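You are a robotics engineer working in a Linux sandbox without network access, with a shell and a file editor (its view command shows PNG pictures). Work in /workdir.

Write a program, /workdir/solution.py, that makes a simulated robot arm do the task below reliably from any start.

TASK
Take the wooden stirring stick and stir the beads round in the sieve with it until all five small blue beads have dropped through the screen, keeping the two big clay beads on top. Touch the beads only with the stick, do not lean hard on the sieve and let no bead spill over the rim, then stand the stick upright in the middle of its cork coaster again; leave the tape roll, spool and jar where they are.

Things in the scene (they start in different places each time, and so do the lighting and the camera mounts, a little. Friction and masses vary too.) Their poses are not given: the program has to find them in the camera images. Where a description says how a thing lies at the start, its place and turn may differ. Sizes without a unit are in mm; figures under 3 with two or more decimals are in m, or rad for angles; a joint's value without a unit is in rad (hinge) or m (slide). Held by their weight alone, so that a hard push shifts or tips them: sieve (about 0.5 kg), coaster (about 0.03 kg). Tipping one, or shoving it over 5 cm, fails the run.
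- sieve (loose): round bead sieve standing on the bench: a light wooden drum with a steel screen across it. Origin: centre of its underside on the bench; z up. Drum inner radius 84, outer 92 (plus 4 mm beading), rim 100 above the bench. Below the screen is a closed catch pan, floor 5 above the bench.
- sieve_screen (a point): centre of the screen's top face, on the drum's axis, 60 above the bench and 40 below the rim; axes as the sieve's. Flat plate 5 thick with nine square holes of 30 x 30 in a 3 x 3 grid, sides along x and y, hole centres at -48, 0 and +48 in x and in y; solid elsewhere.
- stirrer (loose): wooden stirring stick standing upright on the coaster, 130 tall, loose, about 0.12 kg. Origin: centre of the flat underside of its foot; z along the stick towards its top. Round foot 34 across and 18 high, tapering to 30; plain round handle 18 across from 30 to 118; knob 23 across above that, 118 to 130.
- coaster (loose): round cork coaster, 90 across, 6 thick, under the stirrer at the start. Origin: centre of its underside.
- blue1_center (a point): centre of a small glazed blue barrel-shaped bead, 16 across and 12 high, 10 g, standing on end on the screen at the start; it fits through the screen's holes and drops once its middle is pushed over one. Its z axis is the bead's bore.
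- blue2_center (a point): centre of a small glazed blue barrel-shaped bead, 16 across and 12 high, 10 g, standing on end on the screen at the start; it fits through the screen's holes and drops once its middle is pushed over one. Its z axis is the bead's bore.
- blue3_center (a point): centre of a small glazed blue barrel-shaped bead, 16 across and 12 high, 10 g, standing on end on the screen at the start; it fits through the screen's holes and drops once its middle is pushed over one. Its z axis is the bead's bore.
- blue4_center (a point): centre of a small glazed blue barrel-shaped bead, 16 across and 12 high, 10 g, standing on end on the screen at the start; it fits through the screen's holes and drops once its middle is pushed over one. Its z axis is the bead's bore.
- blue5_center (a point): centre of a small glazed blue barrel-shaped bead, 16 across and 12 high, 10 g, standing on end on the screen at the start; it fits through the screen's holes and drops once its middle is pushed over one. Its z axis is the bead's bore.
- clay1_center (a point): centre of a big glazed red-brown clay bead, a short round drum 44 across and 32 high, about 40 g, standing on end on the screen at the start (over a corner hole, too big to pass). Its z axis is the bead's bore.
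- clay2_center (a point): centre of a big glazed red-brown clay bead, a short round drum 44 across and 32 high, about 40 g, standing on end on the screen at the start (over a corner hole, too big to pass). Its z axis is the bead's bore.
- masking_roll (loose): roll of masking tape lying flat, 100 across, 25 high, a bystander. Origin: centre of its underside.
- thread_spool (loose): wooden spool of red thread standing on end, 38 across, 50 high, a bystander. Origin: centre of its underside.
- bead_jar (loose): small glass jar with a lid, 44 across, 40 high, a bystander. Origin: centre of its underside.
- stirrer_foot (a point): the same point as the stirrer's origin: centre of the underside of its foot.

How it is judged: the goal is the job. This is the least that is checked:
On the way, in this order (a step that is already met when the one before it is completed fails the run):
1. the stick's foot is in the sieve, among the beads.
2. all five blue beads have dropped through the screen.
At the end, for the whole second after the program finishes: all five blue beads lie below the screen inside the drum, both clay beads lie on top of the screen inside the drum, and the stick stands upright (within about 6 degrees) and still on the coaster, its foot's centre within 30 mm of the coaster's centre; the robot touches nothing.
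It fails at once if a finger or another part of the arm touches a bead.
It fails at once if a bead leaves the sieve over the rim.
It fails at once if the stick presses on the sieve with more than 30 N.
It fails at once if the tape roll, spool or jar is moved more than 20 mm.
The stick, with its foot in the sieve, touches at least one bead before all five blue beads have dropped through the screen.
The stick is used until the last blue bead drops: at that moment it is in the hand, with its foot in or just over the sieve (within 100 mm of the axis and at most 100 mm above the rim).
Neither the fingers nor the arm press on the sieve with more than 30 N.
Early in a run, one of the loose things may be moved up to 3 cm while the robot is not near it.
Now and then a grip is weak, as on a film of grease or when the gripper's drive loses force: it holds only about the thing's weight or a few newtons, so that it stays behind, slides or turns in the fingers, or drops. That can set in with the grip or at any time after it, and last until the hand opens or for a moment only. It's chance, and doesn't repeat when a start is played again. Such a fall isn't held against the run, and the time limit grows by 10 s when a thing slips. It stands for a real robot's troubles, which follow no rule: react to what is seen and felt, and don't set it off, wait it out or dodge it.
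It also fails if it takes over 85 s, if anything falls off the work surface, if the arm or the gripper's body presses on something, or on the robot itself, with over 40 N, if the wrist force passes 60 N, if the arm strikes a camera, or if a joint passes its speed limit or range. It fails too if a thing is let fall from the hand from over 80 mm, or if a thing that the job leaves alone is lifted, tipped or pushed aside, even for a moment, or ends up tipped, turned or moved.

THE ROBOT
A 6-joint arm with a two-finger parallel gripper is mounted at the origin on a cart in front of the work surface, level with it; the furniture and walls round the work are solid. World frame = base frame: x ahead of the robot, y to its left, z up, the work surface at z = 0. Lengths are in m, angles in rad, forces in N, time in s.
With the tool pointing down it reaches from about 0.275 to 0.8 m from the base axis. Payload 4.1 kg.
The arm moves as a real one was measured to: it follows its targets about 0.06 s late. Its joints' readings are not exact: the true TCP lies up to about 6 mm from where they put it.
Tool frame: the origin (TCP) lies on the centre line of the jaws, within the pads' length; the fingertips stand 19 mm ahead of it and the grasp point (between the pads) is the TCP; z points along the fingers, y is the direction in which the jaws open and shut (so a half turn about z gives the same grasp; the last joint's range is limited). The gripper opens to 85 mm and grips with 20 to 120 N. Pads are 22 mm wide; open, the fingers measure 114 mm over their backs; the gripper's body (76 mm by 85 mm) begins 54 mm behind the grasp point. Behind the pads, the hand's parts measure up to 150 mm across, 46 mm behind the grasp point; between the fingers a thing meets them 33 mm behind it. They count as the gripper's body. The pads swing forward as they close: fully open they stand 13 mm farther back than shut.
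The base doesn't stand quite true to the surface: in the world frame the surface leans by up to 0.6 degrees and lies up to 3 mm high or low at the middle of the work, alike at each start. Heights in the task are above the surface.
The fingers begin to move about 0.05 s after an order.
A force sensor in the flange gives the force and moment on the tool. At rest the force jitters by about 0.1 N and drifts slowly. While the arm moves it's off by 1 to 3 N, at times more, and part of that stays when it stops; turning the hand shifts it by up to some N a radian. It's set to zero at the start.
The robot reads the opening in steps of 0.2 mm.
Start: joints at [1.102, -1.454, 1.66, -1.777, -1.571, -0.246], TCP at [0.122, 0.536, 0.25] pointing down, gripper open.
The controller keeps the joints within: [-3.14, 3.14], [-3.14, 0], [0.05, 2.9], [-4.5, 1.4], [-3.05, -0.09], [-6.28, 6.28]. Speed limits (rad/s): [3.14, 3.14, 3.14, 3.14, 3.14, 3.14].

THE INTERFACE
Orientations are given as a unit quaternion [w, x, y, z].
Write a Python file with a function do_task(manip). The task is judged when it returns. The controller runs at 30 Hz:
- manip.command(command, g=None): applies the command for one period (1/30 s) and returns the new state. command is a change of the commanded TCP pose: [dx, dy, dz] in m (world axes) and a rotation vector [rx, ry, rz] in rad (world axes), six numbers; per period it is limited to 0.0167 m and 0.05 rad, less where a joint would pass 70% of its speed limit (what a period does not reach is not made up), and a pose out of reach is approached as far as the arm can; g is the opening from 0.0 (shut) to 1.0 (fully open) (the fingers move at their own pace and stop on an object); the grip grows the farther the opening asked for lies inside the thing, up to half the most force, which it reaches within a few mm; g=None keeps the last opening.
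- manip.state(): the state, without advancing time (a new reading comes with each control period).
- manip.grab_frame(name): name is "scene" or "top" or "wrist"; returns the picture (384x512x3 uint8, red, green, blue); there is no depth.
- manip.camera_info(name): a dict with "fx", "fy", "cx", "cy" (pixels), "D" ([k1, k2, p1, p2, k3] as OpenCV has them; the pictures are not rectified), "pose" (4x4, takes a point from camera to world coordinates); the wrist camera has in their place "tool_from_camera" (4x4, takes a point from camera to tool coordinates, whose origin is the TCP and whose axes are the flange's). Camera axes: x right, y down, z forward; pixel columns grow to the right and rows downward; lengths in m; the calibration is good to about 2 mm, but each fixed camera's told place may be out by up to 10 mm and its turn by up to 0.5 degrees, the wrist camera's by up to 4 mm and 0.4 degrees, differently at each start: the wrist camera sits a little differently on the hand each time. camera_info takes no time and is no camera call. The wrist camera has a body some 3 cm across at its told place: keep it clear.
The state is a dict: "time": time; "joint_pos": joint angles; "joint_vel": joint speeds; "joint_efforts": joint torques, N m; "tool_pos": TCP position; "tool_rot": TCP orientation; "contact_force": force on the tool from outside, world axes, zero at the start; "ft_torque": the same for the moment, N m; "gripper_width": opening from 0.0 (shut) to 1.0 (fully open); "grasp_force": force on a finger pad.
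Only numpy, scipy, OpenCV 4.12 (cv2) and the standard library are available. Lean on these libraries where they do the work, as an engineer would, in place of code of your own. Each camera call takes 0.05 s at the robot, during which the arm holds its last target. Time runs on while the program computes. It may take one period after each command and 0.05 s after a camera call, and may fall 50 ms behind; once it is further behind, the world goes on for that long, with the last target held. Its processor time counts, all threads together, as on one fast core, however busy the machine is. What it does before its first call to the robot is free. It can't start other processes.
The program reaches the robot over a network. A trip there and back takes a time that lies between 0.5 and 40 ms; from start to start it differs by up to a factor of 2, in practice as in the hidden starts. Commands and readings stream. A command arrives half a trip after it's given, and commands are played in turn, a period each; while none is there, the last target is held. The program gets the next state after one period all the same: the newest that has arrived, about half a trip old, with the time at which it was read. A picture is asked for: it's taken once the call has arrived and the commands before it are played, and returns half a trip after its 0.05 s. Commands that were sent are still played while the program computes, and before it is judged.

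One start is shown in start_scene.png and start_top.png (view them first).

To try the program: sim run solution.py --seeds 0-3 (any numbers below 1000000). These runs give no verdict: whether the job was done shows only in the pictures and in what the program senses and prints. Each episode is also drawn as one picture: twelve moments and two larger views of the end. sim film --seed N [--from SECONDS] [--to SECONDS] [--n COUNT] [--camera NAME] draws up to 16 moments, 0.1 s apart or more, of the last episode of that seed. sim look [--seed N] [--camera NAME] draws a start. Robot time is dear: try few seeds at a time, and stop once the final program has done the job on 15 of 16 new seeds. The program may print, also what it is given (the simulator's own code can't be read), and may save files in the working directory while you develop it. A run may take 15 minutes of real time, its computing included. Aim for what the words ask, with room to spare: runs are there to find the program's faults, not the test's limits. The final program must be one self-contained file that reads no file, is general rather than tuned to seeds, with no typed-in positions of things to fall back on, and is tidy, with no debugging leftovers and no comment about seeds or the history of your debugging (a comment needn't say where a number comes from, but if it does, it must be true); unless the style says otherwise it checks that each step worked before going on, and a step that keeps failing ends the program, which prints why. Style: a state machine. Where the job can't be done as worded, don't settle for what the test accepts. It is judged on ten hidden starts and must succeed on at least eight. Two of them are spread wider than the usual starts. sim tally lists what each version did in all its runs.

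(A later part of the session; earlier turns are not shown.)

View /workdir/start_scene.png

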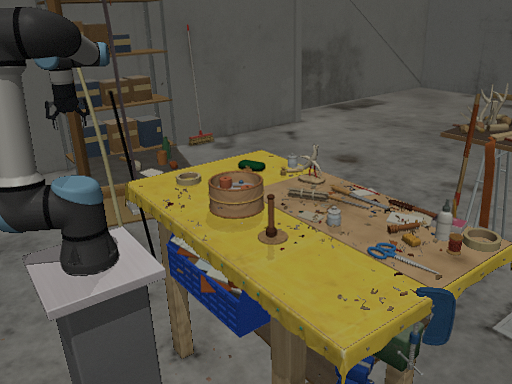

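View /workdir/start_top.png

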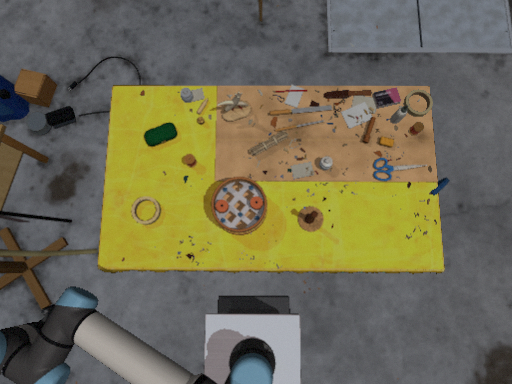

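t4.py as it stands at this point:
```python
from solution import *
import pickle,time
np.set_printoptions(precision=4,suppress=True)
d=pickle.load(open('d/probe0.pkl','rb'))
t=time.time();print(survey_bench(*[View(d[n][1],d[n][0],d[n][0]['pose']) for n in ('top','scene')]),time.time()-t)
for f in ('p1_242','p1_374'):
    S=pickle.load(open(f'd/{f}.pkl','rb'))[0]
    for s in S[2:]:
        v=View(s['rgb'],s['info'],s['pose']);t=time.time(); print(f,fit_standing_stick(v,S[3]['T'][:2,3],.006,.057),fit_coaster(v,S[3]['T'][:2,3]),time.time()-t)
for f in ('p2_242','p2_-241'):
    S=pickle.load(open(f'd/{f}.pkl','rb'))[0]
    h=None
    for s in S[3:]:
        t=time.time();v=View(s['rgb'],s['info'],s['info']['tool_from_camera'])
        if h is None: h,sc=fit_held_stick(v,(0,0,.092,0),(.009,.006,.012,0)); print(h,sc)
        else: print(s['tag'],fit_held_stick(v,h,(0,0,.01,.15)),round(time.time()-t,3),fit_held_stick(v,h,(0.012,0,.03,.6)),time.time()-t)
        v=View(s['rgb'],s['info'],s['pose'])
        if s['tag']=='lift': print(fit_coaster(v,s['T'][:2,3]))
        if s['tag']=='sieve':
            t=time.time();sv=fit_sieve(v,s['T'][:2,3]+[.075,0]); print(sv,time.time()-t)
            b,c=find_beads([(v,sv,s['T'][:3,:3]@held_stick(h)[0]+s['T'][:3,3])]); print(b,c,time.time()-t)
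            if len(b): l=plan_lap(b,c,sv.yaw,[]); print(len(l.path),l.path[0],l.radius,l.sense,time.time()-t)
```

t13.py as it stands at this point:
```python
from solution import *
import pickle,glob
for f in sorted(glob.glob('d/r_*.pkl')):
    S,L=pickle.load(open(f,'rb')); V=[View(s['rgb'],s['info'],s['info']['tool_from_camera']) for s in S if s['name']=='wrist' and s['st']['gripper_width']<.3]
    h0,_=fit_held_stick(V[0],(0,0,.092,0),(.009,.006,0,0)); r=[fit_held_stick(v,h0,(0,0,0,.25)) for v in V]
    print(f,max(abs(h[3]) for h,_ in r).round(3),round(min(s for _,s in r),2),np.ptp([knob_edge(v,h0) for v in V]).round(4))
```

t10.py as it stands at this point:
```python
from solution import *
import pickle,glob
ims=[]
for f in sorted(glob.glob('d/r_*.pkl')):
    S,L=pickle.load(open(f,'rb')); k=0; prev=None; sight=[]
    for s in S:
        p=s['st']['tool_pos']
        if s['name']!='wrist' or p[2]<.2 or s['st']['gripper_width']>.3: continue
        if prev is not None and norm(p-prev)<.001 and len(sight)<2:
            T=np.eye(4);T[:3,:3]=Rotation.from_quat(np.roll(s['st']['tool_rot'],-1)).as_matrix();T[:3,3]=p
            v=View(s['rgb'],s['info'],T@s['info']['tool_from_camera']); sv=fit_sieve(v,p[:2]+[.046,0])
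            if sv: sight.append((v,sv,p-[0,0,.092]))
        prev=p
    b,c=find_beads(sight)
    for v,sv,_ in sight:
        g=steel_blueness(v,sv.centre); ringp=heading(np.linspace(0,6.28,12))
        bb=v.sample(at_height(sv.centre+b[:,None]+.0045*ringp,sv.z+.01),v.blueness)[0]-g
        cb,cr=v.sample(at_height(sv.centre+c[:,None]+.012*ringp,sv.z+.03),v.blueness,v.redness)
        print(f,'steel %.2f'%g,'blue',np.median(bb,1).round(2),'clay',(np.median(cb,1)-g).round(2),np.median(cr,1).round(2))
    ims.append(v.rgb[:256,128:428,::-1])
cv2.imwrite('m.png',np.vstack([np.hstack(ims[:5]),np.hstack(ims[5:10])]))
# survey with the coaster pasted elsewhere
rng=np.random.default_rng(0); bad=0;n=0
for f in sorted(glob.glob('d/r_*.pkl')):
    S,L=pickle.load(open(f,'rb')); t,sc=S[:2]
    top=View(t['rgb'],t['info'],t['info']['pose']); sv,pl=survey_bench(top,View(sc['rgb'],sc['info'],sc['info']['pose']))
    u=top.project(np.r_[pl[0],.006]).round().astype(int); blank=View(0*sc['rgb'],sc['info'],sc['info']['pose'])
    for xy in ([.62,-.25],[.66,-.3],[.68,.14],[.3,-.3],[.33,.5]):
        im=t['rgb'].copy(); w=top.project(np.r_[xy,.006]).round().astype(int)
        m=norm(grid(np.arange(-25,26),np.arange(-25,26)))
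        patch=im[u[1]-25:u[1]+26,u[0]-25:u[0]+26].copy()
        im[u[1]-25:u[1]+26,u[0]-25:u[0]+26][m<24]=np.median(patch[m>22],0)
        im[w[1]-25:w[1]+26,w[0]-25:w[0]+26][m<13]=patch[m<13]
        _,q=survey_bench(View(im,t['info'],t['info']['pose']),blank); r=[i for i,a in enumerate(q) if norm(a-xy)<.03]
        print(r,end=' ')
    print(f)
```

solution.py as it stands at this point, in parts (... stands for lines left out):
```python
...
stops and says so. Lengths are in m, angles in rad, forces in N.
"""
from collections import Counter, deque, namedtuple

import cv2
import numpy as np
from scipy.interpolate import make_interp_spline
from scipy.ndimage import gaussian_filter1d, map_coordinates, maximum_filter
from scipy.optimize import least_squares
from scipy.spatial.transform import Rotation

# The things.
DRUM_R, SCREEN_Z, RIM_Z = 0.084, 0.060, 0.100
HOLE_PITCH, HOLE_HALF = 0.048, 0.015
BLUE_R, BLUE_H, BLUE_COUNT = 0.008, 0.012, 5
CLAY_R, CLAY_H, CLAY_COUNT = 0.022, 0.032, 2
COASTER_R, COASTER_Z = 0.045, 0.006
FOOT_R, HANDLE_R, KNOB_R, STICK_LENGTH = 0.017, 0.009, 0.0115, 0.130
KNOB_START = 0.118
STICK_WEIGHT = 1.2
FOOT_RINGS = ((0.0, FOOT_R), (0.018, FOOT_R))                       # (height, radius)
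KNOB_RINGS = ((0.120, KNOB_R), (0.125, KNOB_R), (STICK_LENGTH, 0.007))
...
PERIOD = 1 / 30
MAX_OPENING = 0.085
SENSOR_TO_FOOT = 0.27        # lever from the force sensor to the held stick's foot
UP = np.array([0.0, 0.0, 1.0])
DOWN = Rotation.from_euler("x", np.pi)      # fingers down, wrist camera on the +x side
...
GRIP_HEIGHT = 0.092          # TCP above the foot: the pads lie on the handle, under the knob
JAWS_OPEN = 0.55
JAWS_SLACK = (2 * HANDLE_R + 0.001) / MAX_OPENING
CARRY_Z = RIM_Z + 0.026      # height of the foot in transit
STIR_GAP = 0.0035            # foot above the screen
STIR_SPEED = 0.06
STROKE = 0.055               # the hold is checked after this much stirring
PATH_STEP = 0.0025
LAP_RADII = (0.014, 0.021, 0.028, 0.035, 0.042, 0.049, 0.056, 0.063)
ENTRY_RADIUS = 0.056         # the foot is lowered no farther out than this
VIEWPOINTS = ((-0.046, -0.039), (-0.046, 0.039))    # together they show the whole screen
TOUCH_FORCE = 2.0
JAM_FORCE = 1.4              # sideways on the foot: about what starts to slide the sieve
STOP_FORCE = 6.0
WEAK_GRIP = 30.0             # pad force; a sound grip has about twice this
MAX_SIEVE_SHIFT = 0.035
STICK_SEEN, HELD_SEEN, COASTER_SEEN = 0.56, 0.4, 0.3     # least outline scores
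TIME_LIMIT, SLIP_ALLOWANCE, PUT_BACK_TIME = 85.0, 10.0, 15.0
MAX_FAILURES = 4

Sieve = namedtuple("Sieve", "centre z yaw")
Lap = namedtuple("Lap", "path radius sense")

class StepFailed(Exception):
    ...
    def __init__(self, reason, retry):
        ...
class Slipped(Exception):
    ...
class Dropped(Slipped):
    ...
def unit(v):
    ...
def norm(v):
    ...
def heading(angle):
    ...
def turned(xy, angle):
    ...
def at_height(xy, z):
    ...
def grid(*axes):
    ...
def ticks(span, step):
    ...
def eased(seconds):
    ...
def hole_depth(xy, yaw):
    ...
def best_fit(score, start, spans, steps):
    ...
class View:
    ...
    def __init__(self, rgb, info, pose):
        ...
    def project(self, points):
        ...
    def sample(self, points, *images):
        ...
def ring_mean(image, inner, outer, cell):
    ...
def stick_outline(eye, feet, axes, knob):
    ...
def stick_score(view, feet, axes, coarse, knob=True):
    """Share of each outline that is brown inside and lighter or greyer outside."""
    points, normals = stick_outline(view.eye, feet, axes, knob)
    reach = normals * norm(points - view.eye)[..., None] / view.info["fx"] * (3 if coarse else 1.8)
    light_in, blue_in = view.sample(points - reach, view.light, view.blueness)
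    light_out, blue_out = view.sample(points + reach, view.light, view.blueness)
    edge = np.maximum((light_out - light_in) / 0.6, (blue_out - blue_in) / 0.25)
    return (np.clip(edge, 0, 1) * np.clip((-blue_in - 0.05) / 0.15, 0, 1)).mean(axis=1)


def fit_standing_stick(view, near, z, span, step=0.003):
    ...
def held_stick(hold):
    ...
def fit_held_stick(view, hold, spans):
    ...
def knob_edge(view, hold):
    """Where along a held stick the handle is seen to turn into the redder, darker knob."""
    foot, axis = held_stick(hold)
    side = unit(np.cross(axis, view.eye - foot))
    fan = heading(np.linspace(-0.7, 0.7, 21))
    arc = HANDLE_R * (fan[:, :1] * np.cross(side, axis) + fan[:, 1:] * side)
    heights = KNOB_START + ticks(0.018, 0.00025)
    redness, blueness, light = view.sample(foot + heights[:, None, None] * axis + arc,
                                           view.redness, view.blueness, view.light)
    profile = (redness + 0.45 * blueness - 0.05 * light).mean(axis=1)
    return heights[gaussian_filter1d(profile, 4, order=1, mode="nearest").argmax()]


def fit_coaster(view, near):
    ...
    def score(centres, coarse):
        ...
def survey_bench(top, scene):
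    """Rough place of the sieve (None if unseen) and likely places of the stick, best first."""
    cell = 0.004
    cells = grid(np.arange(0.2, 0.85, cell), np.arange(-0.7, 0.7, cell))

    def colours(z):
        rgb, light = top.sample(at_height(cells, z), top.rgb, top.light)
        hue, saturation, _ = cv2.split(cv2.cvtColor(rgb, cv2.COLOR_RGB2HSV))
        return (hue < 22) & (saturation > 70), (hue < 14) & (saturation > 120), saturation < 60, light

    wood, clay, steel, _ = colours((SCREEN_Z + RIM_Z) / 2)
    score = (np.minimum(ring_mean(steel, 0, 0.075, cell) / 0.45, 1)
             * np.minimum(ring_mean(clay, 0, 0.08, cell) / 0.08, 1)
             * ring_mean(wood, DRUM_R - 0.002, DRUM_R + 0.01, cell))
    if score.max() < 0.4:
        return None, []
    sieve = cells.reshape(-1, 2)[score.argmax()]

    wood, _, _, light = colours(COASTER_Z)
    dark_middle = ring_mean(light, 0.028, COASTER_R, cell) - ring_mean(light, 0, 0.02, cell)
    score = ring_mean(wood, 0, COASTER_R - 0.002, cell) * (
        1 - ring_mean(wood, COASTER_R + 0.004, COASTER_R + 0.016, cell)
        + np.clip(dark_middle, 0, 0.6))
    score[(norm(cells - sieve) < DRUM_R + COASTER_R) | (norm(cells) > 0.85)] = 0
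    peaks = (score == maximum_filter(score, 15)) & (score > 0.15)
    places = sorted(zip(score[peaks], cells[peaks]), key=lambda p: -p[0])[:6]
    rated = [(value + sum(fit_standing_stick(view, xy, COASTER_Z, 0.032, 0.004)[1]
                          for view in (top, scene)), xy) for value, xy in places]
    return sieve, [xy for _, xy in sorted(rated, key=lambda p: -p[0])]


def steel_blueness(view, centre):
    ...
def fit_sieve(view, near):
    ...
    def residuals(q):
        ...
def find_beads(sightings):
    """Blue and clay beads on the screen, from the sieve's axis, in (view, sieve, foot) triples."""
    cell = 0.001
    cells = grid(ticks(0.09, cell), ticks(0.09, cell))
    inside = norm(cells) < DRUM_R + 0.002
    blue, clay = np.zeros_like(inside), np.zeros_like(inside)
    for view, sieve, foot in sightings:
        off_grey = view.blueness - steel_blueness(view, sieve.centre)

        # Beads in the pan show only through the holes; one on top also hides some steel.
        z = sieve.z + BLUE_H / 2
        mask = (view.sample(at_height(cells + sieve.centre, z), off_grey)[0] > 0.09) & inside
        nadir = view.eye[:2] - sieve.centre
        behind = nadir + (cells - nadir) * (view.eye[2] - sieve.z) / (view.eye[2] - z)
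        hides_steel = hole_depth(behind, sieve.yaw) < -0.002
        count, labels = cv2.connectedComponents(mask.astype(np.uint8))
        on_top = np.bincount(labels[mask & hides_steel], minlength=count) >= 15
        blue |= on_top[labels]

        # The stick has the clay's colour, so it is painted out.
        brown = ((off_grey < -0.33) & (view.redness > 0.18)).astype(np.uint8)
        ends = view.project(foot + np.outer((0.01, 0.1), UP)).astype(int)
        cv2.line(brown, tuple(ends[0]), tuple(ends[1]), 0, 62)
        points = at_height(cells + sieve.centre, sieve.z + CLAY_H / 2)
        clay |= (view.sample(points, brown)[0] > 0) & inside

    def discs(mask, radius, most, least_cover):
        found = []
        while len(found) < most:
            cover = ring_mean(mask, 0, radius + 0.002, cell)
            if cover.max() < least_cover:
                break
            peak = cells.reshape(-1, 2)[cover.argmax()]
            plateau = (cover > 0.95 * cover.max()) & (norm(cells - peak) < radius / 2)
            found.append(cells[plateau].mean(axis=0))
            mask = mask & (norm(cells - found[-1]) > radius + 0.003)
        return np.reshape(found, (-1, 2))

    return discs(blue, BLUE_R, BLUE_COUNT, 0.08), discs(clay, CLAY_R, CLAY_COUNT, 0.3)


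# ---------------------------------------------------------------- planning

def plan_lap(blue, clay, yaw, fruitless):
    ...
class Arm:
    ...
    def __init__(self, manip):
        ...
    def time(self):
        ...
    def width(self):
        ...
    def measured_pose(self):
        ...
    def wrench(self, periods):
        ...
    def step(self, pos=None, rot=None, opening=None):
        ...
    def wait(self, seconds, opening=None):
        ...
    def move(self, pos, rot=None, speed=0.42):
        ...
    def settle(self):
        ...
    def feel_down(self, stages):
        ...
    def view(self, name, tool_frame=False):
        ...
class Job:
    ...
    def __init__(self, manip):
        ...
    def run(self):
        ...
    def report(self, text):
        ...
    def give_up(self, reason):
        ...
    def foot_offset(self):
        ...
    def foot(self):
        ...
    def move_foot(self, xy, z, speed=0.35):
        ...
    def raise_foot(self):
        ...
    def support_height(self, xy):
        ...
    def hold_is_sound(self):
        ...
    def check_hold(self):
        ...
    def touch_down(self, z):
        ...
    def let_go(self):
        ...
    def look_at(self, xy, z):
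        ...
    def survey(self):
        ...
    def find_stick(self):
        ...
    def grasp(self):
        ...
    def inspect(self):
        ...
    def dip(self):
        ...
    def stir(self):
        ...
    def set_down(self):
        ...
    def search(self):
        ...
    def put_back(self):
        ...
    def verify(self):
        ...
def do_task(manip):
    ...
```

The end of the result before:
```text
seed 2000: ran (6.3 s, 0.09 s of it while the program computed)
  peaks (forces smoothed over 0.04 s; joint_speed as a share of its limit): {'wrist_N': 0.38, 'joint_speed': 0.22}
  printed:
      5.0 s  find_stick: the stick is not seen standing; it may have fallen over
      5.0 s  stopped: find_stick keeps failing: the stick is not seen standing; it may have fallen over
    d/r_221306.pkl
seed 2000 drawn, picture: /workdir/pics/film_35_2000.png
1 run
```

```bash
cd /workdir; cat > t14.py <<'E'
from solution import *
import pickle
S,L=pickle.load(open('d/r_221306.pkl','rb'))
print(survey_bench(*[View(s['rgb'],s['info'],s['info']['pose']) for s in S[:2]]))
s=S[2];T=np.eye(4);T[:3,:3]=Rotation.from_quat(np.roll(s['st']['tool_rot'],-1)).as_matrix();T[:3,3]=s['st']['tool_pos']
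v=View(s['rgb'],s['info'],T@s['info']['tool_from_camera']); xy,sc=fit_standing_stick(v,T[:2,3],.006,.057); print(T[:3,3],xy,sc,fit_coaster(v,xy))
im=cv2.resize(s['rgb'][...,::-1],None,fx=3,fy=3,interpolation=cv2.INTER_CUBIC); im=(255*(im/255)**.7).astype(np.uint8)
for p in v.project(stick_outline(v.eye,np.r_[xy,.006][None],UP,True)[0][0]): cv2.circle(im,tuple(np.int32(p*3+1)),1,(0,255,0),-1)
cm=lambda a:cv2.resize(cv2.applyColorMap(np.uint8(np.clip(a,0,255)),cv2.COLORMAP_TURBO),None,fx=3,fy=3)
cv2.imwrite('m.png',np.hstack([i[350:900,600:1000] for i in (im,cm((v.light-2.5)*85),cm(-v.blueness*400),cm(v.redness*800))]))
E
python3 t14.py
```

View /workdir/m.png

```text
(array([0.512, 0.024]), [array([ 0.488, -0.336]), array([0.656, 0.292]), array([0.656, 0.296]), array([0.66 , 0.292]), array([0.66 , 0.296]), array([ 0.64 , -0.232])])
[ 0.48799138 -0.3360254   0.18100119] [ 0.49099138 -0.3367754 ] 0.5186495780944824 (array([ 0.48649138, -0.3367754 ]), 0.540402889251709)
```

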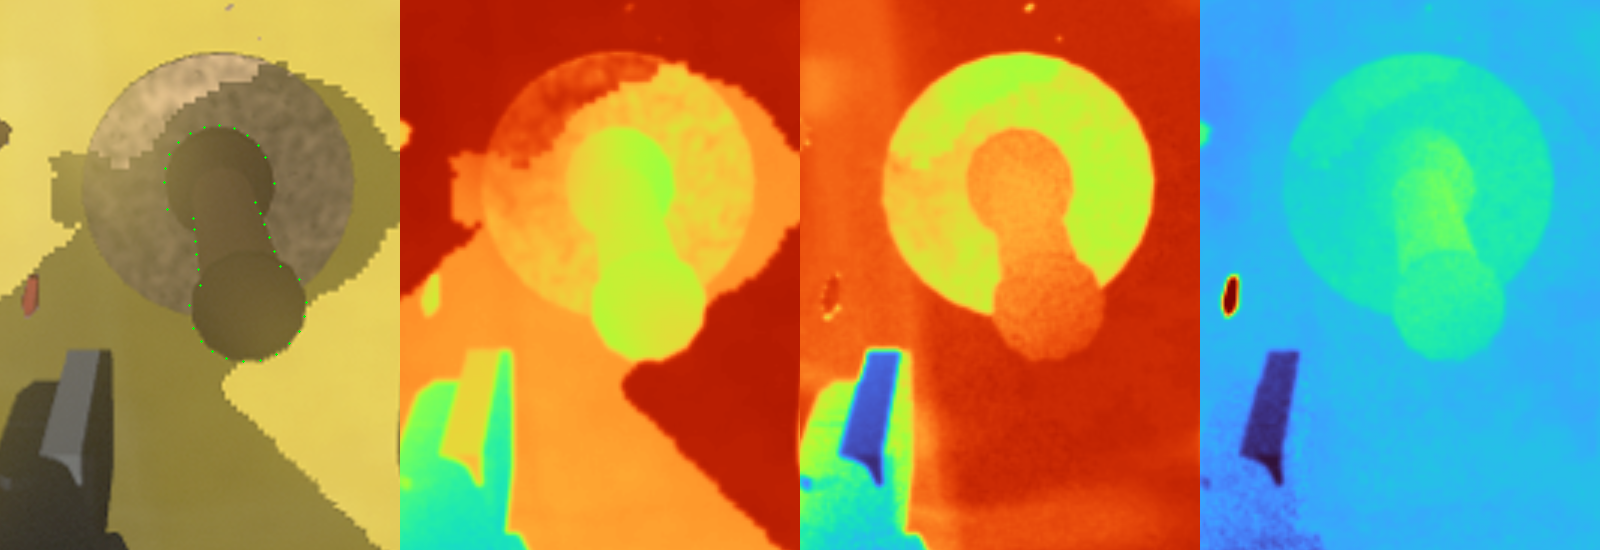

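```bash
cd /workdir; python3 -c "
import pickle,cv2,numpy as np
a=pickle.load(open('d/r_221306.pkl','rb'))[0][2]['rgb']; b=pickle.load(open('d/r_627980.pkl','rb'))[0][2]['rgb'];c=pickle.load(open('d/r_956050.pkl','rb'))[0][2]['rgb']
for p in ((290,218),(268,210),(285,175),(262,178),(215,255),(240,225),(200,290),(330,230)): print(p,a[p[1],p[0]])
cv2.imwrite('m.png',(255*(np.hstack([a,b,c])[...,::-1]/255)**.7).astype(np.uint8))"
```

View /workdir/m.png

```text
(290, 218) [82 64 27]
(268, 210) [73 58 25]
(285, 175) [64 47 22]
(262, 178) [87 70 31]
(215, 255) [44 39 23]
(240, 225) [114  97  33]
(200, 290) [36 32 21]
(330, 230) [220 189  59]
```

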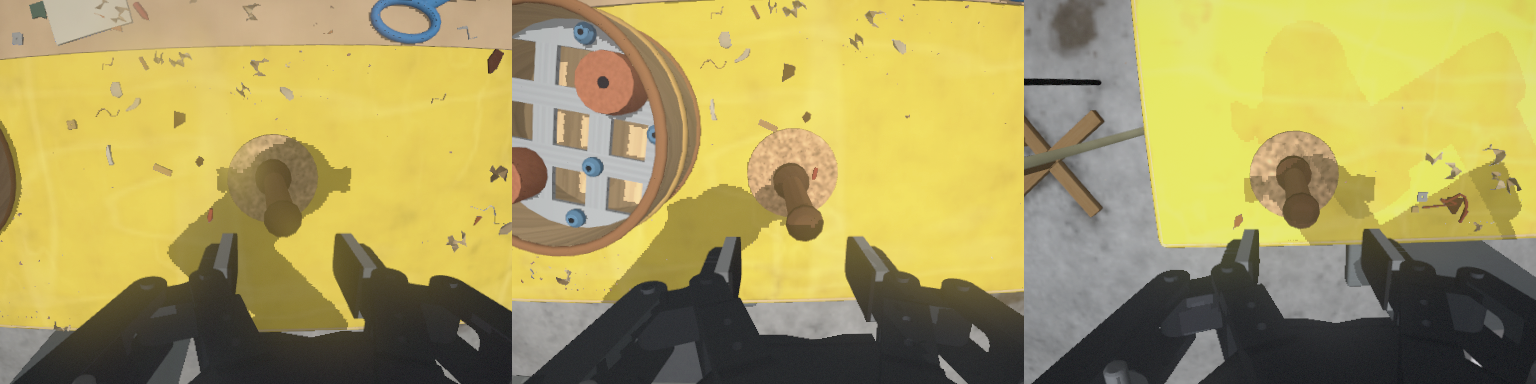

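```bash
cd /workdir; cat > t15.py <<'E'
import solution as So, sys
from solution import *
import pickle,glob
def bloom(rgb,k):
    f=rgb.astype(np.float32); w=np.clip((f.max(-1,keepdims=True)-140)/60,0,1)
    return np.uint8(np.clip(f*(1-.15*k)+k*cv2.GaussianBlur(f*w,(0,0),25),0,255))
def mk(s,k,tool=False):
    T=np.eye(4)
    if not tool: T[:3,:3]=Rotation.from_quat(np.roll(s['st']['tool_rot'],-1)).as_matrix();T[:3,3]=s['st']['tool_pos']
    return View(bloom(s['rgb'],k) if k else s['rgb'],s['info'],T@s['info']['tool_from_camera'])
def stick_tests(A,B):
    def sc(view, feet, axes, coarse, knob=True):
        points, normals = stick_outline(view.eye, feet, axes, knob)
        reach = normals * norm(points - view.eye)[..., None] / view.info["fx"] * (3 if coarse else 1.8)
        li, bi = view.sample(points - reach, view.light, view.blueness)
        lo, bo = view.sample(points + reach, view.light, view.blueness)
        edge = np.maximum((lo-li) / A, (bo-bi) / B)
        return (np.clip(edge, 0, 1) * np.clip((-bi - 0.05) / 0.15, 0, 1)).mean(axis=1)
    So.stick_score=sc
    R=[]
    for f in sorted(glob.glob('d/r_*.pkl')):
        S=pickle.load(open(f,'rb'))[0]; s=S[2]; p=s['st']['tool_pos'][:2]; k=0 if f[4:10] in('221306','627980') else .5
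        a,sa=fit_standing_stick(mk(s,0),p,.006,.057); b,sb=fit_standing_stick(mk(s,k),p,.006,.057)
        H=[x for x in S if x['name']=='wrist' and x['st']['gripper_width']<.3]
        if not H: print('real bloom',round(sa,2)); continue
        fs=fit_standing_stick(mk(H[3],0),H[3]['st']['tool_pos'][:2]+[.085,0],.06,.045)[1]
        V=[mk(x,k,True) for x in H[::2]]; h0,_=fit_held_stick(V[0],(0,0,.092,0),(.009,.006,0,0)); r=[fit_held_stick(v,h0,(0,0,0,.25)) for v in V]
        R.append([sa,sb,norm(a-b)*1000,fs,min(q for _,q in r),max(abs(h[3]) for h,_ in r),np.ptp([knob_edge(v,h0) for v in V])*1000])
    R=np.array(R); print(A,B,'clean,bloom,err,false,held,swing,edge\n min',R.min(0).round(2),'max',R.max(0).round(2))
def bead_tests():
  for f in sorted(glob.glob('d/r_*.pkl')):
    S=pickle.load(open(f,'rb'))[0]; prev=None; sh=[]
    for s in S:
        p=s['st']['tool_pos']
        if s['name']!='wrist' or p[2]<.2 or s['st']['gripper_width']>.3: continue
        if prev is not None and norm(p-prev)<.001 and fit_sieve(mk(s,0),p[:2]+[.046,0]): sh.append(s)
        prev=p
    out=[]
    for i in range(0,len(sh)-1,2):
        r=[]
        for k in (0,.5):
            sg=[(v,fit_sieve(v,s['st']['tool_pos'][:2]+[.046,0]),s['st']['tool_pos']-[0,0,.092]) for s in sh[i:i+2] for v in [mk(s,k)]]
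            if any(x[1] is None for x in sg): r.append(None); continue
            b,c=find_beads(sg); r.append((len(b),len(c),sg[0][1].centre,c))
        out.append(f"{r[0][:2]}->{r[1] and r[1][:2]} {r[1] and norm(r[0][2]-r[1][2])*1000:.1f}" if r[1] else 'NOFIT')
    s=S[2]; print(f,out,round(fit_coaster(mk(s,.5),s['st']['tool_pos'][:2])[1],2))
if 's' in sys.argv[1]:
    for A,B in ((.6,.25),(.4,.15),(.3,.12)): stick_tests(A,B)
if 'b' in sys.argv[1]: bead_tests()
E
python3 t15.py s & python3 t15.py b > b.txt; wait; cat b.txt
```

```text
real bloom 0.52
0.6 0.25 clean,bloom,err,false,held,swing,edge
 min [0.78 0.66 0.   0.3  0.46 0.01 0.25] max [0.95 0.92 1.06 0.45 0.81 0.08 2.  ]
real bloom 0.68
0.4 0.15 clean,bloom,err,false,held,swing,edge
 min [0.87 0.83 0.   0.36 0.54 0.01 0.25] max [0.95 0.95 1.68 0.49 0.89 0.08 2.  ]
real bloom 0.79
0.3 0.12 clean,bloom,err,false,held,swing,edge
 min [0.89 0.86 0.   0.36 0.54 0.01 0.25] max [0.96 0.95 1.06 0.51 0.93 0.07 2.  ]
d/r_081075.pkl ['(5, 2)->(5, 2) 0.2', '(1, 2)->(1, 2) 0.0', '(0, 2)->(0, 2) 0.0'] 0.73
d/r_133581.pkl ['(5, 2)->(5, 2) 0.2', '(4, 2)->(4, 2) 0.1', '(1, 2)->(1, 2) 0.3', '(0, 2)->(0, 2) 0.1'] 0.68
d/r_203646.pkl ['(5, 2)->(5, 2) 0.0', '(4, 2)->(4, 2) 0.1', '(1, 2)->(1, 2) 0.2', '(0, 2)->(0, 2) 0.2'] 0.55
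d/r_221306.pkl [] 0.47
d/r_361008.pkl ['(5, 2)->(5, 2) 0.2', '(1, 2)->(1, 0) 0.2', '(1, 2)->(1, 2) 0.3', '(0, 2)->(0, 2) 0.3'] 0.67
d/r_447533.pkl ['(5, 2)->(5, 2) 0.1', '(5, 2)->(5, 2) 0.4', '(1, 2)->(1, 2) 0.2', '(0, 2)->(0, 2) 0.1'] 0.83
d/r_481781.pkl ['(5, 2)->(5, 2) 0.2', '(1, 2)->(1, 2) 0.2', '(1, 2)->(1, 2) 0.2', '(0, 2)->(0, 2) 0.2'] 0.68
d/r_627980.pkl ['(5, 2)->(5, 2) 0.2', '(1, 2)->(1, 2) 0.1', '(0, 2)->(0, 2) 0.0'] 0.51
d/r_637773.pkl ['(5, 2)->(5, 2) 0.2', '(1, 2)->(1, 2) 0.0', '(0, 2)->(0, 2) 0.1'] 0.57
d/r_672826.pkl ['(5, 2)->(5, 1) 0.1', '(5, 2)->(5, 1) 0.1', '(4, 2)->(4, 1) 0.2', '(1, 2)->(1, 1) 0.2', '(0, 2)->(0, 1) 0.0'] 0.63
d/r_956050.pkl ['(5, 2)->(5, 2) 0.3', '(1, 2)->(1, 2) 0.2', '(0, 2)->(0, 2) 0.2'] 0.48
```

```bash
cd /workdir; python3 - <<'E'
s=open('solution.py').read()
def rep(a,b):
    global s
    assert s.count(a)>=1,a
    s=s.replace(a,b)
rep("(light_out - light_in) / 0.6, (blue_out - blue_in) / 0.25","(light_out - light_in) / 0.3, (blue_out - blue_in) / 0.12")
rep("= 0.56, 0.4, 0.3 ","= 0.6, 0.42, 0.3 ")
rep("    blue, clay = np.zeros_like(inside), np.zeros_like(inside)","    blue, clay = np.zeros_like(inside), np.zeros(inside.shape)")
rep("        brown = ((off_grey < -0.33) & (view.redness > 0.18)).astype(np.uint8)","        brown = np.clip((view.redness - 0.12) / 0.06, 0, 1) * (off_grey < -0.28)")
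rep("        clay |= (view.sample(points, brown)[0] > 0) & inside","        clay = np.maximum(clay, view.sample(points, brown)[0] * inside)")
rep("mask = mask & (norm(cells - found[-1])","mask = mask * (norm(cells - found[-1])")
rep("CLAY_COUNT, 0.3)","CLAY_COUNT, 0.2)")
rep('''    peaks = (score == maximum_filter(score, 15)) & (score > 0.15)
    places = sorted(zip(score[peaks], cells[peaks]), key=lambda p: -p[0])[:6]
    rated = [(value + sum(fit_standing_stick(view, xy, COASTER_Z, 0.032, 0.004)[1]
                          for view in (top, scene)), xy) for value, xy in places]
    return sieve, [xy for _, xy in sorted(rated, key=lambda p: -p[0])]
''','''    rated = []
    while len(rated) < 5 and score.max() > 0.15:
        xy = cells.reshape(-1, 2)[score.argmax()]
        outlines = [fit_standing_stick(view, xy, COASTER_Z, 0.032, 0.004)[1] for view in (top, scene)]
        rated.append((score.max() + sum(outlines), xy))
        score[norm(cells - xy) < COASTER_R] = 0
    return sieve, [xy for _, xy in sorted(rated, key=lambda p: -p[0])[:3]]
''')
rep(", map_coordinates, maximum_filter",", map_coordinates")
open('solution.py','w').write(s)
E
sed -i 's/{r\[1\] and norm(r\[0\]\[2\]-r\[1\]\[2\])\*1000:.1f}/{norm(r[0][3][:,None]-r[1][3]).min(1).max()*1000:.1f}/' t15.py
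sed -i 's/^    b,c=find_beads(sight)/    if not sight: continue\n    b,c=find_beads(sight)/' t10.py
python3 t15.py b & python3 t10.py | tail -11 >b.txt; wait; cat b.txt; python3 t14.py; python3 t4.py 2>&1 | head -1
cat > t16.py <<'E'
from t15 import *
ims=[]
for f in ('672826','361008','627980','447533'):
    S=pickle.load(open(f'd/r_{f}.pkl','rb'))[0]; prev=None; sh=[]
    for s in S:
        p=s['st']['tool_pos']
        if s['name']!='wrist' or p[2]<.2 or s['st']['gripper_width']>.3: continue
        if prev is not None and norm(p-prev)<.001 and fit_sieve(mk(s,0),p[:2]+[.046,0]): sh.append(s)
        prev=p
    for i in (0,len(sh)-4):
        sg=[(v,fit_sieve(v,s['st']['tool_pos'][:2]+[.046,0]),s['st']['tool_pos']-[0,0,.092]) for s in sh[i:i+2] for v in [mk(s,.5)]]
        b,c=find_beads(sg); v,sv,_=sg[0]; im=v.rgb[...,::-1].copy()
        for P,r,z in((b,.008,.006),(c,.022,.016)):
            for q in P: cv2.polylines(im,[np.int32(v.project(at_height(sv.centre+q+r*heading(np.linspace(0,6.28,20)),sv.z+z)))],True,(0,255,0))
        ims.append(im[:270,90:450])
cv2.imwrite('m.png',np.vstack([np.hstack(ims[:4]),np.hstack(ims[4:])]))
E
python3 t16.py x
```

View /workdir/m.png

```text
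d/r_081075.pkl ['(5, 2)->(5, 2) 0.4', '(1, 2)->(1, 2) 3.5', '(0, 2)->(0, 2) 3.5'] 0.73
d/r_133581.pkl ['(5, 2)->(5, 2) 0.3', '(4, 2)->(4, 2) 0.3', '(1, 2)->(1, 2) 2.8', '(0, 2)->(0, 2) 0.4'] 0.68
d/r_203646.pkl ['(5, 2)->(5, 2) 1.8', '(4, 2)->(4, 2) 1.8', '(1, 2)->(1, 2) 2.8', '(0, 2)->(0, 2) 2.9'] 0.55
d/r_221306.pkl [] 0.47
d/r_361008.pkl ['(5, 2)->(5, 2) 1.7', '(1, 2)->(1, 2) 1.0', '(1, 2)->(1, 2) 3.1', '(0, 2)->(0, 2) 2.9'] 0.67
d/r_447533.pkl ['(5, 2)->(5, 2) 1.5', '(5, 2)->(5, 2) 0.7', '(1, 2)->(1, 2) 0.6', '(0, 2)->(0, 2) 0.4'] 0.83
d/r_481781.pkl ['(5, 2)->(5, 2) 1.5', '(1, 2)->(1, 2) 3.5', '(1, 2)->(1, 2) 0.6', '(0, 2)->(0, 2) 0.6'] 0.68
d/r_627980.pkl ['(5, 2)->(5, 2) 1.4', '(1, 2)->(1, 2) 2.7', '(0, 2)->(0, 2) 2.4'] 0.51
d/r_637773.pkl ['(5, 2)->(5, 2) 0.2', '(1, 2)->(1, 2) 0.4', '(0, 2)->(0, 2) 4.0'] 0.57
d/r_672826.pkl ['(5, 2)->(5, 2) 1.6', '(5, 2)->(5, 2) 1.9', '(4, 2)->(4, 2) 2.7', '(1, 2)->(1, 2) 3.7', '(0, 2)->(0, 2) 3.8'] 0.63
d/r_956050.pkl ['(5, 2)->(5, 2) 2.0', '(1, 2)->(1, 2) 3.9', '(0, 2)->(0, 2) 3.8'] 0.48
[0] [0] [0] [0] [0] d/r_081075.pkl
[0] [0] [0] [0] [0] d/r_133581.pkl
[0] [0] [0] [0] [0] d/r_203646.pkl
[0] [0] [0] [0] [0] d/r_221306.pkl
[0] [0] [0] [0] [0] d/r_361008.pkl
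[0] [0] [0] [0] [0] d/r_447533.pkl
[0] [0] [0] [0] [0] d/r_481781.pkl
[0] [0] [0] [0] [0] d/r_627980.pkl
[0] [0] [0] [0] [0] d/r_637773.pkl
[0] [0] [0] [0] [0] d/r_672826.pkl
[0] [0] [0] [0] [0] d/r_956050.pkl
(array([0.512, 0.024]), [array([ 0.488, -0.336]), array([0.656, 0.292]), array([0.656, 0.12 ])])
[ 0.48799138 -0.3360254   0.18100119] [ 0.49024138 -0.3375254 ] 0.7860686182975769 (array([ 0.48649138, -0.3367754 ]), 0.540402889251709)
(array([ 0.52 , -0.056]), [array([0.58 , 0.244]), array([0.652, 0.104]), array([ 0.616, -0.544])]) 0.10632205009460449
```

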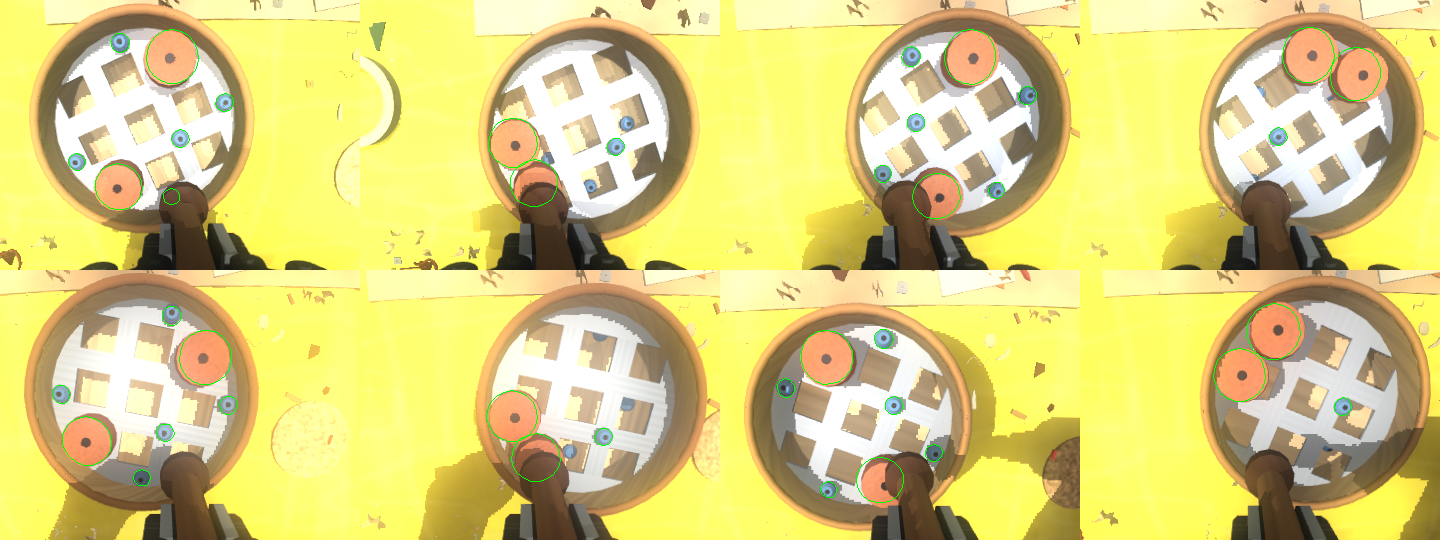

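```bash
cd /workdir; md5sum solution.py; sim run solution.py --seeds 2000 | grep -v drawn; sim run solution.py --seeds 3000-3004 | grep -v drawn
```

```text
47404337a438523d858b07b75f2f35de  solution.py
seed 2000: ran (43.87 s, 0.39 s of it while the program computed)
  peaks (forces smoothed over 0.04 s; joint_speed as a share of its limit): {'wrist_N': 9.77, 'joint_speed': 0.22}
  printed:
     11.6 s  5 blue and 2 clay beads on the screen; the sieve has moved 0 mm
     23.2 s  stirred 377 degrees round at radius 63 mm
     25.8 s  1 blue and 2 clay beads on the screen; the sieve has moved 0 mm
     32.5 s  stirred 217 degrees round at radius 35 mm
     35.1 s  0 blue and 2 clay beads on the screen; the sieve has moved 0 mm
     37.6 s  put_back: the stick has moved in the fingers
     42.5 s  the stick stands 1 mm from the coaster's centre
     42.5 s  done
1 run
seed 3000: ran (44.54 s, 0.4 s of it while the program computed)
  peaks (forces smoothed over 0.04 s; joint_speed as a share of its limit): {'wrist_N': 9.99, 'joint_speed': 0.22}
  printed:
     12.5 s  5 blue and 2 clay beads on the screen; the sieve has moved 0 mm
     24.1 s  stirred 377 degrees round at radius 63 mm
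     26.5 s  1 blue and 2 clay beads on the screen; the sieve has moved 0 mm
     33.2 s  stirred 217 degrees round at radius 35 mm
     35.6 s  0 blue and 2 clay beads on the screen; the sieve has moved 0 mm
     43.2 s  the stick stands 2 mm from the coaster's centre
     43.2 s  done
seed 3001: ran (43.94 s, 0.47 s of it while the program computed)
  peaks (forces smoothed over 0.04 s; joint_speed as a share of its limit): {'wrist_N': 7.68, 'joint_speed': 0.21}
  printed:
     12.4 s  5 blue and 2 clay beads on the screen; the sieve has moved 0 mm
     23.9 s  stirred 377 degrees round at radius 63 mm
     26.3 s  1 blue and 2 clay beads on the screen; the sieve has moved 0 mm
     32.9 s  stirred 217 degrees round at radius 35 mm
     35.2 s  0 blue and 2 clay beads on the screen; the sieve has moved 0 mm
     42.6 s  the stick stands 1 mm from the coaster's centre
     42.6 s  done
seed 3002: ran (38.1 s, 0.4 s of it while the program computed)
  peaks (forces smoothed over 0.04 s; joint_speed as a share of its limit): {'wrist_N': 9.62, 'joint_speed': 0.25}
  printed:
      8.2 s  5 blue and 2 clay beads on the screen; the sieve has moved 0 mm
     19.7 s  stirred 377 degrees round at radius 63 mm
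     22.1 s  1 blue and 2 clay beads on the screen; the sieve has moved 0 mm
     28.6 s  stirred 217 degrees round at radius 35 mm
     30.9 s  0 blue and 2 clay beads on the screen; the sieve has moved 0 mm
     36.8 s  the stick stands 2 mm from the coaster's centre
     36.8 s  done
seed 3003: ran (38.53 s, 0.39 s of it while the program computed)
  peaks (forces smoothed over 0.04 s; joint_speed as a share of its limit): {'wrist_N': 7.91, 'joint_speed': 0.2}
  printed:
      9.1 s  5 blue and 2 clay beads on the screen; the sieve has moved 0 mm
     19.1 s  stirred 383 degrees round at radius 49 mm
     21.5 s  1 blue and 2 clay beads on the screen; the sieve has moved 0 mm
     28.3 s  stirred 409 degrees round at radius 21 mm
     30.8 s  0 blue and 2 clay beads on the screen; the sieve has moved 0 mm
     37.2 s  the stick stands 1 mm from the coaster's centre
     37.2 s  done
seed 3004: ran (45.25 s, 0.44 s of it while the program computed)
  peaks (forces smoothed over 0.04 s; joint_speed as a share of its limit): {'wrist_N': 8.16, 'joint_speed': 0.21}
  printed:
      4.8 s  grasp: the grip has gone weak
     14.1 s  5 blue and 2 clay beads on the screen; the sieve has moved 0 mm
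     25.9 s  stirred 377 degrees round at radius 63 mm
     28.4 s  1 blue and 2 clay beads on the screen; the sieve has moved 0 mm
     34.9 s  stirred 213 degrees round at radius 35 mm
     37.3 s  0 blue and 2 clay beads on the screen; the sieve has moved 0 mm
     43.9 s  the stick stands 2 mm from the coaster's centre
     43.9 s  done
5 run
```

```bash
cd /workdir; cat solution.py rec.txt > dev.py; sim run dev.py --seeds 2000 | tail -8; cat > t17.py <<'E'
from solution import *
import pickle,glob,os
f=max(glob.glob('d/r_*.pkl'),key=os.path.getmtime)
S,L=pickle.load(open(f,'rb')); H=[s for s in S if s['name']=='wrist' and s['st']['gripper_width']<.3]
V=[View(s['rgb'],s['info'],s['info']['tool_from_camera']) for s in H]
h0,_=fit_held_stick(V[0],(0,0,.092,0),(.009,.006,0,0)); e0=knob_edge(V[0],h0)
for s,v in zip(H,V):
    h,sc=fit_held_stick(v,h0,(0,0,0,.25)); print(round(s['st']['time'],1),round(h[3],3),round(sc,2),round(1000*(knob_edge(v,h0)-e0),2),end=' | ')
cv2.imwrite('m.png',np.hstack([cv2.resize(np.uint8(255*(v.rgb[140:370,220:370,::-1]/255)**.6),None,fx=2,fy=2) for v in V[:3:2]+V[-3:]]))
E
python3 t17.py
```

View /workdir/m.png

```text
     30.5 s  1 blue and 2 clay beads on the screen; the sieve has moved 0 mm
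     37.3 s  stirred 217 degrees round at radius 35 mm
     39.9 s  0 blue and 2 clay beads on the screen; the sieve has moved 1 mm
     47.1 s  the stick stands 1 mm from the coaster's centre
     47.1 s  done
    d/r_221306.pkl
seed 2000 drawn, picture: /workdir/pics/film_42_2000.png
1 run
7.3 -0.006 0.88 0.0 | 7.6 -0.006 0.87 -0.25 | 12.0 0.006 0.89 1.0 | 12.6 0.006 0.89 1.0 | 13.3 0.0 0.86 0.75 | 15.2 0.006 0.81 1.0 | 15.3 0.006 0.81 1.0 | 16.2 0.006 0.85 1.25 | 16.3 0.006 0.85 1.0 | 20.2 0.006 0.97 1.0 | 21.2 0.012 0.82 0.75 | 22.2 0.006 0.66 1.0 | 23.1 0.006 0.76 1.25 | 24.1 0.006 0.71 1.25 | 25.1 0.0 0.69 1.25 | 26.0 0.006 0.93 1.5 | 26.8 0.019 0.86 1.25 | 27.4 0.006 0.86 1.25 | 28.0 0.012 0.92 1.5 | 28.2 0.012 0.97 1.5 | 29.5 0.006 0.87 1.75 | 29.6 0.006 0.87 1.5 | 30.4 0.006 0.77 1.5 | 30.5 0.006 0.77 1.5 | 34.7 0.006 0.87 1.5 | 35.5 0.006 0.67 1.25 | 36.4 0.006 0.73 1.5 | 37.3 0.012 0.8 1.5 | 37.5 0.006 0.92 1.5 | 38.8 0.006 0.76 1.75 | 38.9 0.006 0.75 1.5 | 39.8 0.012 0.86 1.75 | 39.9 0.012 0.87 1.5 | 42.4 0.0 0.87 1.25 | 42.5 0.006 0.87 1.5 | 43.2 0.006 0.85 1.5 |
```

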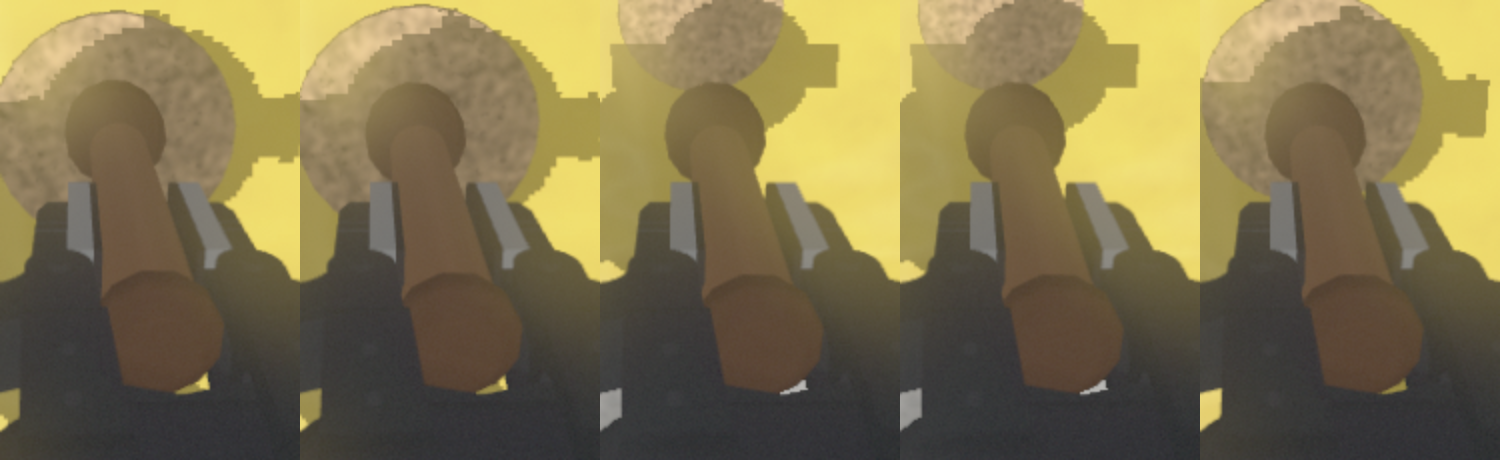

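```bash
cd /workdir; cat > t18.py <<'E'
from t15 import *
def prof(view,hold):
    foot, axis = held_stick(hold)
    side = unit(np.cross(axis, view.eye - foot)); fan = heading(np.linspace(-0.7, 0.7, 21))
    arc = HANDLE_R * (fan[:, :1] * np.cross(side, axis) + fan[:, 1:] * side)
    heights = KNOB_START + ticks(0.018, 0.00025)
    return heights,[a.mean(1) for a in view.sample(foot + heights[:, None, None] * axis + arc, view.redness, view.blueness, view.light)]
for f in sorted(glob.glob('d/r_*.pkl')):
    H=[s for s in pickle.load(open(f,'rb'))[0] if s['name']=='wrist' and s['st']['gripper_width']<.3]
    V=[mk(s,0,True) for s in H]; h0,_=fit_held_stick(V[0],(0,0,.092,0),(.009,.006,0,0)); e0=knob_edge(V[0],h0); out={}
    for w in (.05,.1,.2):
      for mode in ('nearest','valid'):
        R=[]
        for v in V:
            hs,(r,b,l)=prof(v,h0); d=gaussian_filter1d(r+.45*b-w*l,4,order=1,mode='nearest')
            near=abs(hs-e0)<.003; far=~near
            if mode=='valid': far&=abs(hs-e0)<.0105
            R.append(d[far].max()/d[near].max())
        out[w,mode]=round(float(max(R)),2)
    print(f,round(e0,4),list(out.values()))
E
python3 t18.py x
```

```text
d/r_081075.pkl 0.1158 [0.25, 0.25, 0.39, 0.39, 0.55, 0.55]
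d/r_133581.pkl 0.1142 [0.19, 0.08, 0.21, 0.08, 0.23, 0.08]
d/r_203646.pkl 0.1145 [0.24, 0.24, 0.14, 0.14, 0.12, 0.12]
d/r_221306.pkl 0.116 [0.97, 0.97, 0.59, 0.59, 0.51, 0.51]
d/r_361008.pkl 0.1168 [0.26, 0.26, 0.27, 0.27, 0.29, 0.29]
d/r_447533.pkl 0.1125 [0.33, 0.33, 0.27, 0.27, 0.22, 0.22]
d/r_481781.pkl 0.1152 [0.17, 0.13, 0.16, 0.13, 0.15, 0.13]
d/r_627980.pkl 0.1132 [0.34, 0.34, 0.2, 0.2, 0.17, 0.17]
d/r_637773.pkl 0.1152 [0.64, 0.64, 0.6, 0.6, 0.57, 0.57]
d/r_672826.pkl 0.117 [0.19, 0.19, 0.2, 0.2, 0.21, 0.21]
d/r_956050.pkl 0.1112 [0.24, 0.24, 0.18, 0.13, 0.22, 0.12]
```

```bash
cd /workdir; sed -i 's/0.45 \* blueness - 0.05 \* light/0.45 * blueness - 0.12 * light/' solution.py; python3 t13.py; md5sum solution.py; sim run solution.py --seeds 4000-4007 | grep -v drawn
```

```text
d/r_081075.pkl 0.019 0.93 0.0005
d/r_133581.pkl 0.019 0.9 0.0005
d/r_203646.pkl 0.056 0.59 0.0005
d/r_221306.pkl 0.019 0.66 0.0018
d/r_361008.pkl 0.012 0.82 0.0013
d/r_447533.pkl 0.05 0.71 0.0015
d/r_481781.pkl 0.012 0.85 0.0005
d/r_627980.pkl 0.044 0.74 0.0003
d/r_637773.pkl 0.019 0.87 0.002
d/r_672826.pkl 0.05 0.76 0.0005
d/r_956050.pkl 0.012 0.76 0.0005
c5205590db198d79cf1f6e54d2c5ebcc  solution.py
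seed 4000: ran (42.63 s, 0.42 s of it while the program computed)
  peaks (forces smoothed over 0.04 s; joint_speed as a share of its limit): {'wrist_N': 10.07, 'joint_speed': 0.22}
  printed:
     11.0 s  5 blue and 2 clay beads on the screen; the sieve has moved 0 mm
     22.7 s  stirred 377 degrees round at radius 63 mm
     25.3 s  1 blue and 2 clay beads on the screen; the sieve has moved 0 mm
     32.0 s  stirred 217 degrees round at radius 35 mm
     34.6 s  0 blue and 2 clay beads on the screen; the sieve has moved 0 mm
     41.3 s  the stick stands 1 mm from the coaster's centre
     41.3 s  done
seed 4001: ran (39.73 s, 0.42 s of it while the program computed)
  peaks (forces smoothed over 0.04 s; joint_speed as a share of its limit): {'wrist_N': 8.65, 'joint_speed': 0.22}
  printed:
      8.9 s  5 blue and 2 clay beads on the screen; the sieve has moved 0 mm
     20.7 s  stirred 377 degrees round at radius 63 mm
     23.4 s  1 blue and 2 clay beads on the screen; the sieve has moved 0 mm
     29.4 s  stirred 440 degrees round at radius 14 mm
     31.9 s  0 blue and 2 clay beads on the screen; the sieve has moved 0 mm
     38.4 s  the stick stands 2 mm from the coaster's centre
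     38.4 s  done
seed 4002: ran (38.3 s, 0.66 s of it while the program computed)
  peaks (forces smoothed over 0.04 s; joint_speed as a share of its limit): {'wrist_N': 9.92, 'joint_speed': 0.23}
  printed:
      9.7 s  5 blue and 2 clay beads on the screen; the sieve has moved 0 mm
     19.7 s  stirred 383 degrees round at radius 49 mm
     22.1 s  1 blue and 2 clay beads on the screen; the sieve has moved 0 mm
     28.0 s  stirred 440 degrees round at radius 14 mm
     30.5 s  0 blue and 2 clay beads on the screen; the sieve has moved 0 mm
     37.0 s  the stick stands 2 mm from the coaster's centre
     37.0 s  done
seed 4003: ran (40.71 s, 0.46 s of it while the program computed)
  peaks (forces smoothed over 0.04 s; joint_speed as a share of its limit): {'wrist_N': 8.3, 'joint_speed': 0.25}
  printed:
     11.1 s  5 blue and 2 clay beads on the screen; the sieve has moved 0 mm
     22.3 s  stirred 377 degrees round at radius 63 mm
     24.5 s  1 blue and 2 clay beads on the screen; the sieve has moved 0 mm
     30.8 s  stirred 213 degrees round at radius 35 mm
     33.4 s  0 blue and 2 clay beads on the screen; the sieve has moved 0 mm
     39.4 s  the stick stands 3 mm from the coaster's centre
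     39.4 s  done
seed 4004: ran (40.5 s, 0.39 s of it while the program computed)
  peaks (forces smoothed over 0.04 s; joint_speed as a share of its limit): {'wrist_N': 9.25, 'joint_speed': 0.23}
  printed:
      9.1 s  5 blue and 2 clay beads on the screen; the sieve has moved 0 mm
     20.6 s  stirred 377 degrees round at radius 63 mm
     23.3 s  1 blue and 2 clay beads on the screen; the sieve has moved 0 mm
     29.6 s  stirred 213 degrees round at radius 35 mm
     32.0 s  0 blue and 2 clay beads on the screen; the sieve has moved 0 mm
     39.2 s  the stick stands 2 mm from the coaster's centre
     39.2 s  done
seed 4005: ran (49.3 s, 0.84 s of it while the program computed)
  peaks (forces smoothed over 0.04 s; joint_speed as a share of its limit): {'wrist_N': 9.37, 'joint_speed': 0.2}
  printed:
      9.1 s  5 blue and 2 clay beads on the screen; the sieve has moved 0 mm
     16.5 s  stirred 203 degrees round at radius 49 mm, until a bead jammed
     19.0 s  3 blue and 2 clay beads on the screen; the sieve has moved 0 mm
     29.4 s  stirred 383 degrees round at radius 49 mm
     32.1 s  1 blue and 2 clay beads on the screen; the sieve has moved 0 mm
     39.0 s  stirred 409 degrees round at radius 21 mm
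     41.6 s  0 blue and 2 clay beads on the screen; the sieve has moved 0 mm
     48.0 s  the stick stands 1 mm from the coaster's centre
     48.0 s  done
seed 4006: ran (45.34 s, 0.47 s of it while the program computed)
  peaks (forces smoothed over 0.04 s; joint_speed as a share of its limit): {'wrist_N': 9.99, 'joint_speed': 0.25}
  printed:
      7.2 s  grasp: the grip has gone weak
     16.8 s  5 blue and 2 clay beads on the screen; the sieve has moved 0 mm
     26.5 s  stirred 383 degrees round at radius 49 mm
     28.8 s  1 blue and 2 clay beads on the screen; the sieve has moved 0 mm
     35.5 s  stirred 409 degrees round at radius 21 mm
     37.9 s  0 blue and 2 clay beads on the screen; the sieve has moved 0 mm
     44.0 s  the stick stands 2 mm from the coaster's centre
     44.0 s  done
seed 4007: ran (39.53 s, 0.54 s of it while the program computed)
  peaks (forces smoothed over 0.04 s; joint_speed as a share of its limit): {'wrist_N': 6.52, 'joint_speed': 0.23}
  printed:
      9.0 s  5 blue and 2 clay beads on the screen; the sieve has moved 0 mm
     20.4 s  stirred 377 degrees round at radius 63 mm
     23.0 s  1 blue and 2 clay beads on the screen; the sieve has moved 0 mm
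     29.4 s  stirred 213 degrees round at radius 35 mm
     31.9 s  0 blue and 2 clay beads on the screen; the sieve has moved 0 mm
     38.2 s  the stick stands 3 mm from the coaster's centre
     38.2 s  done
8 run
```

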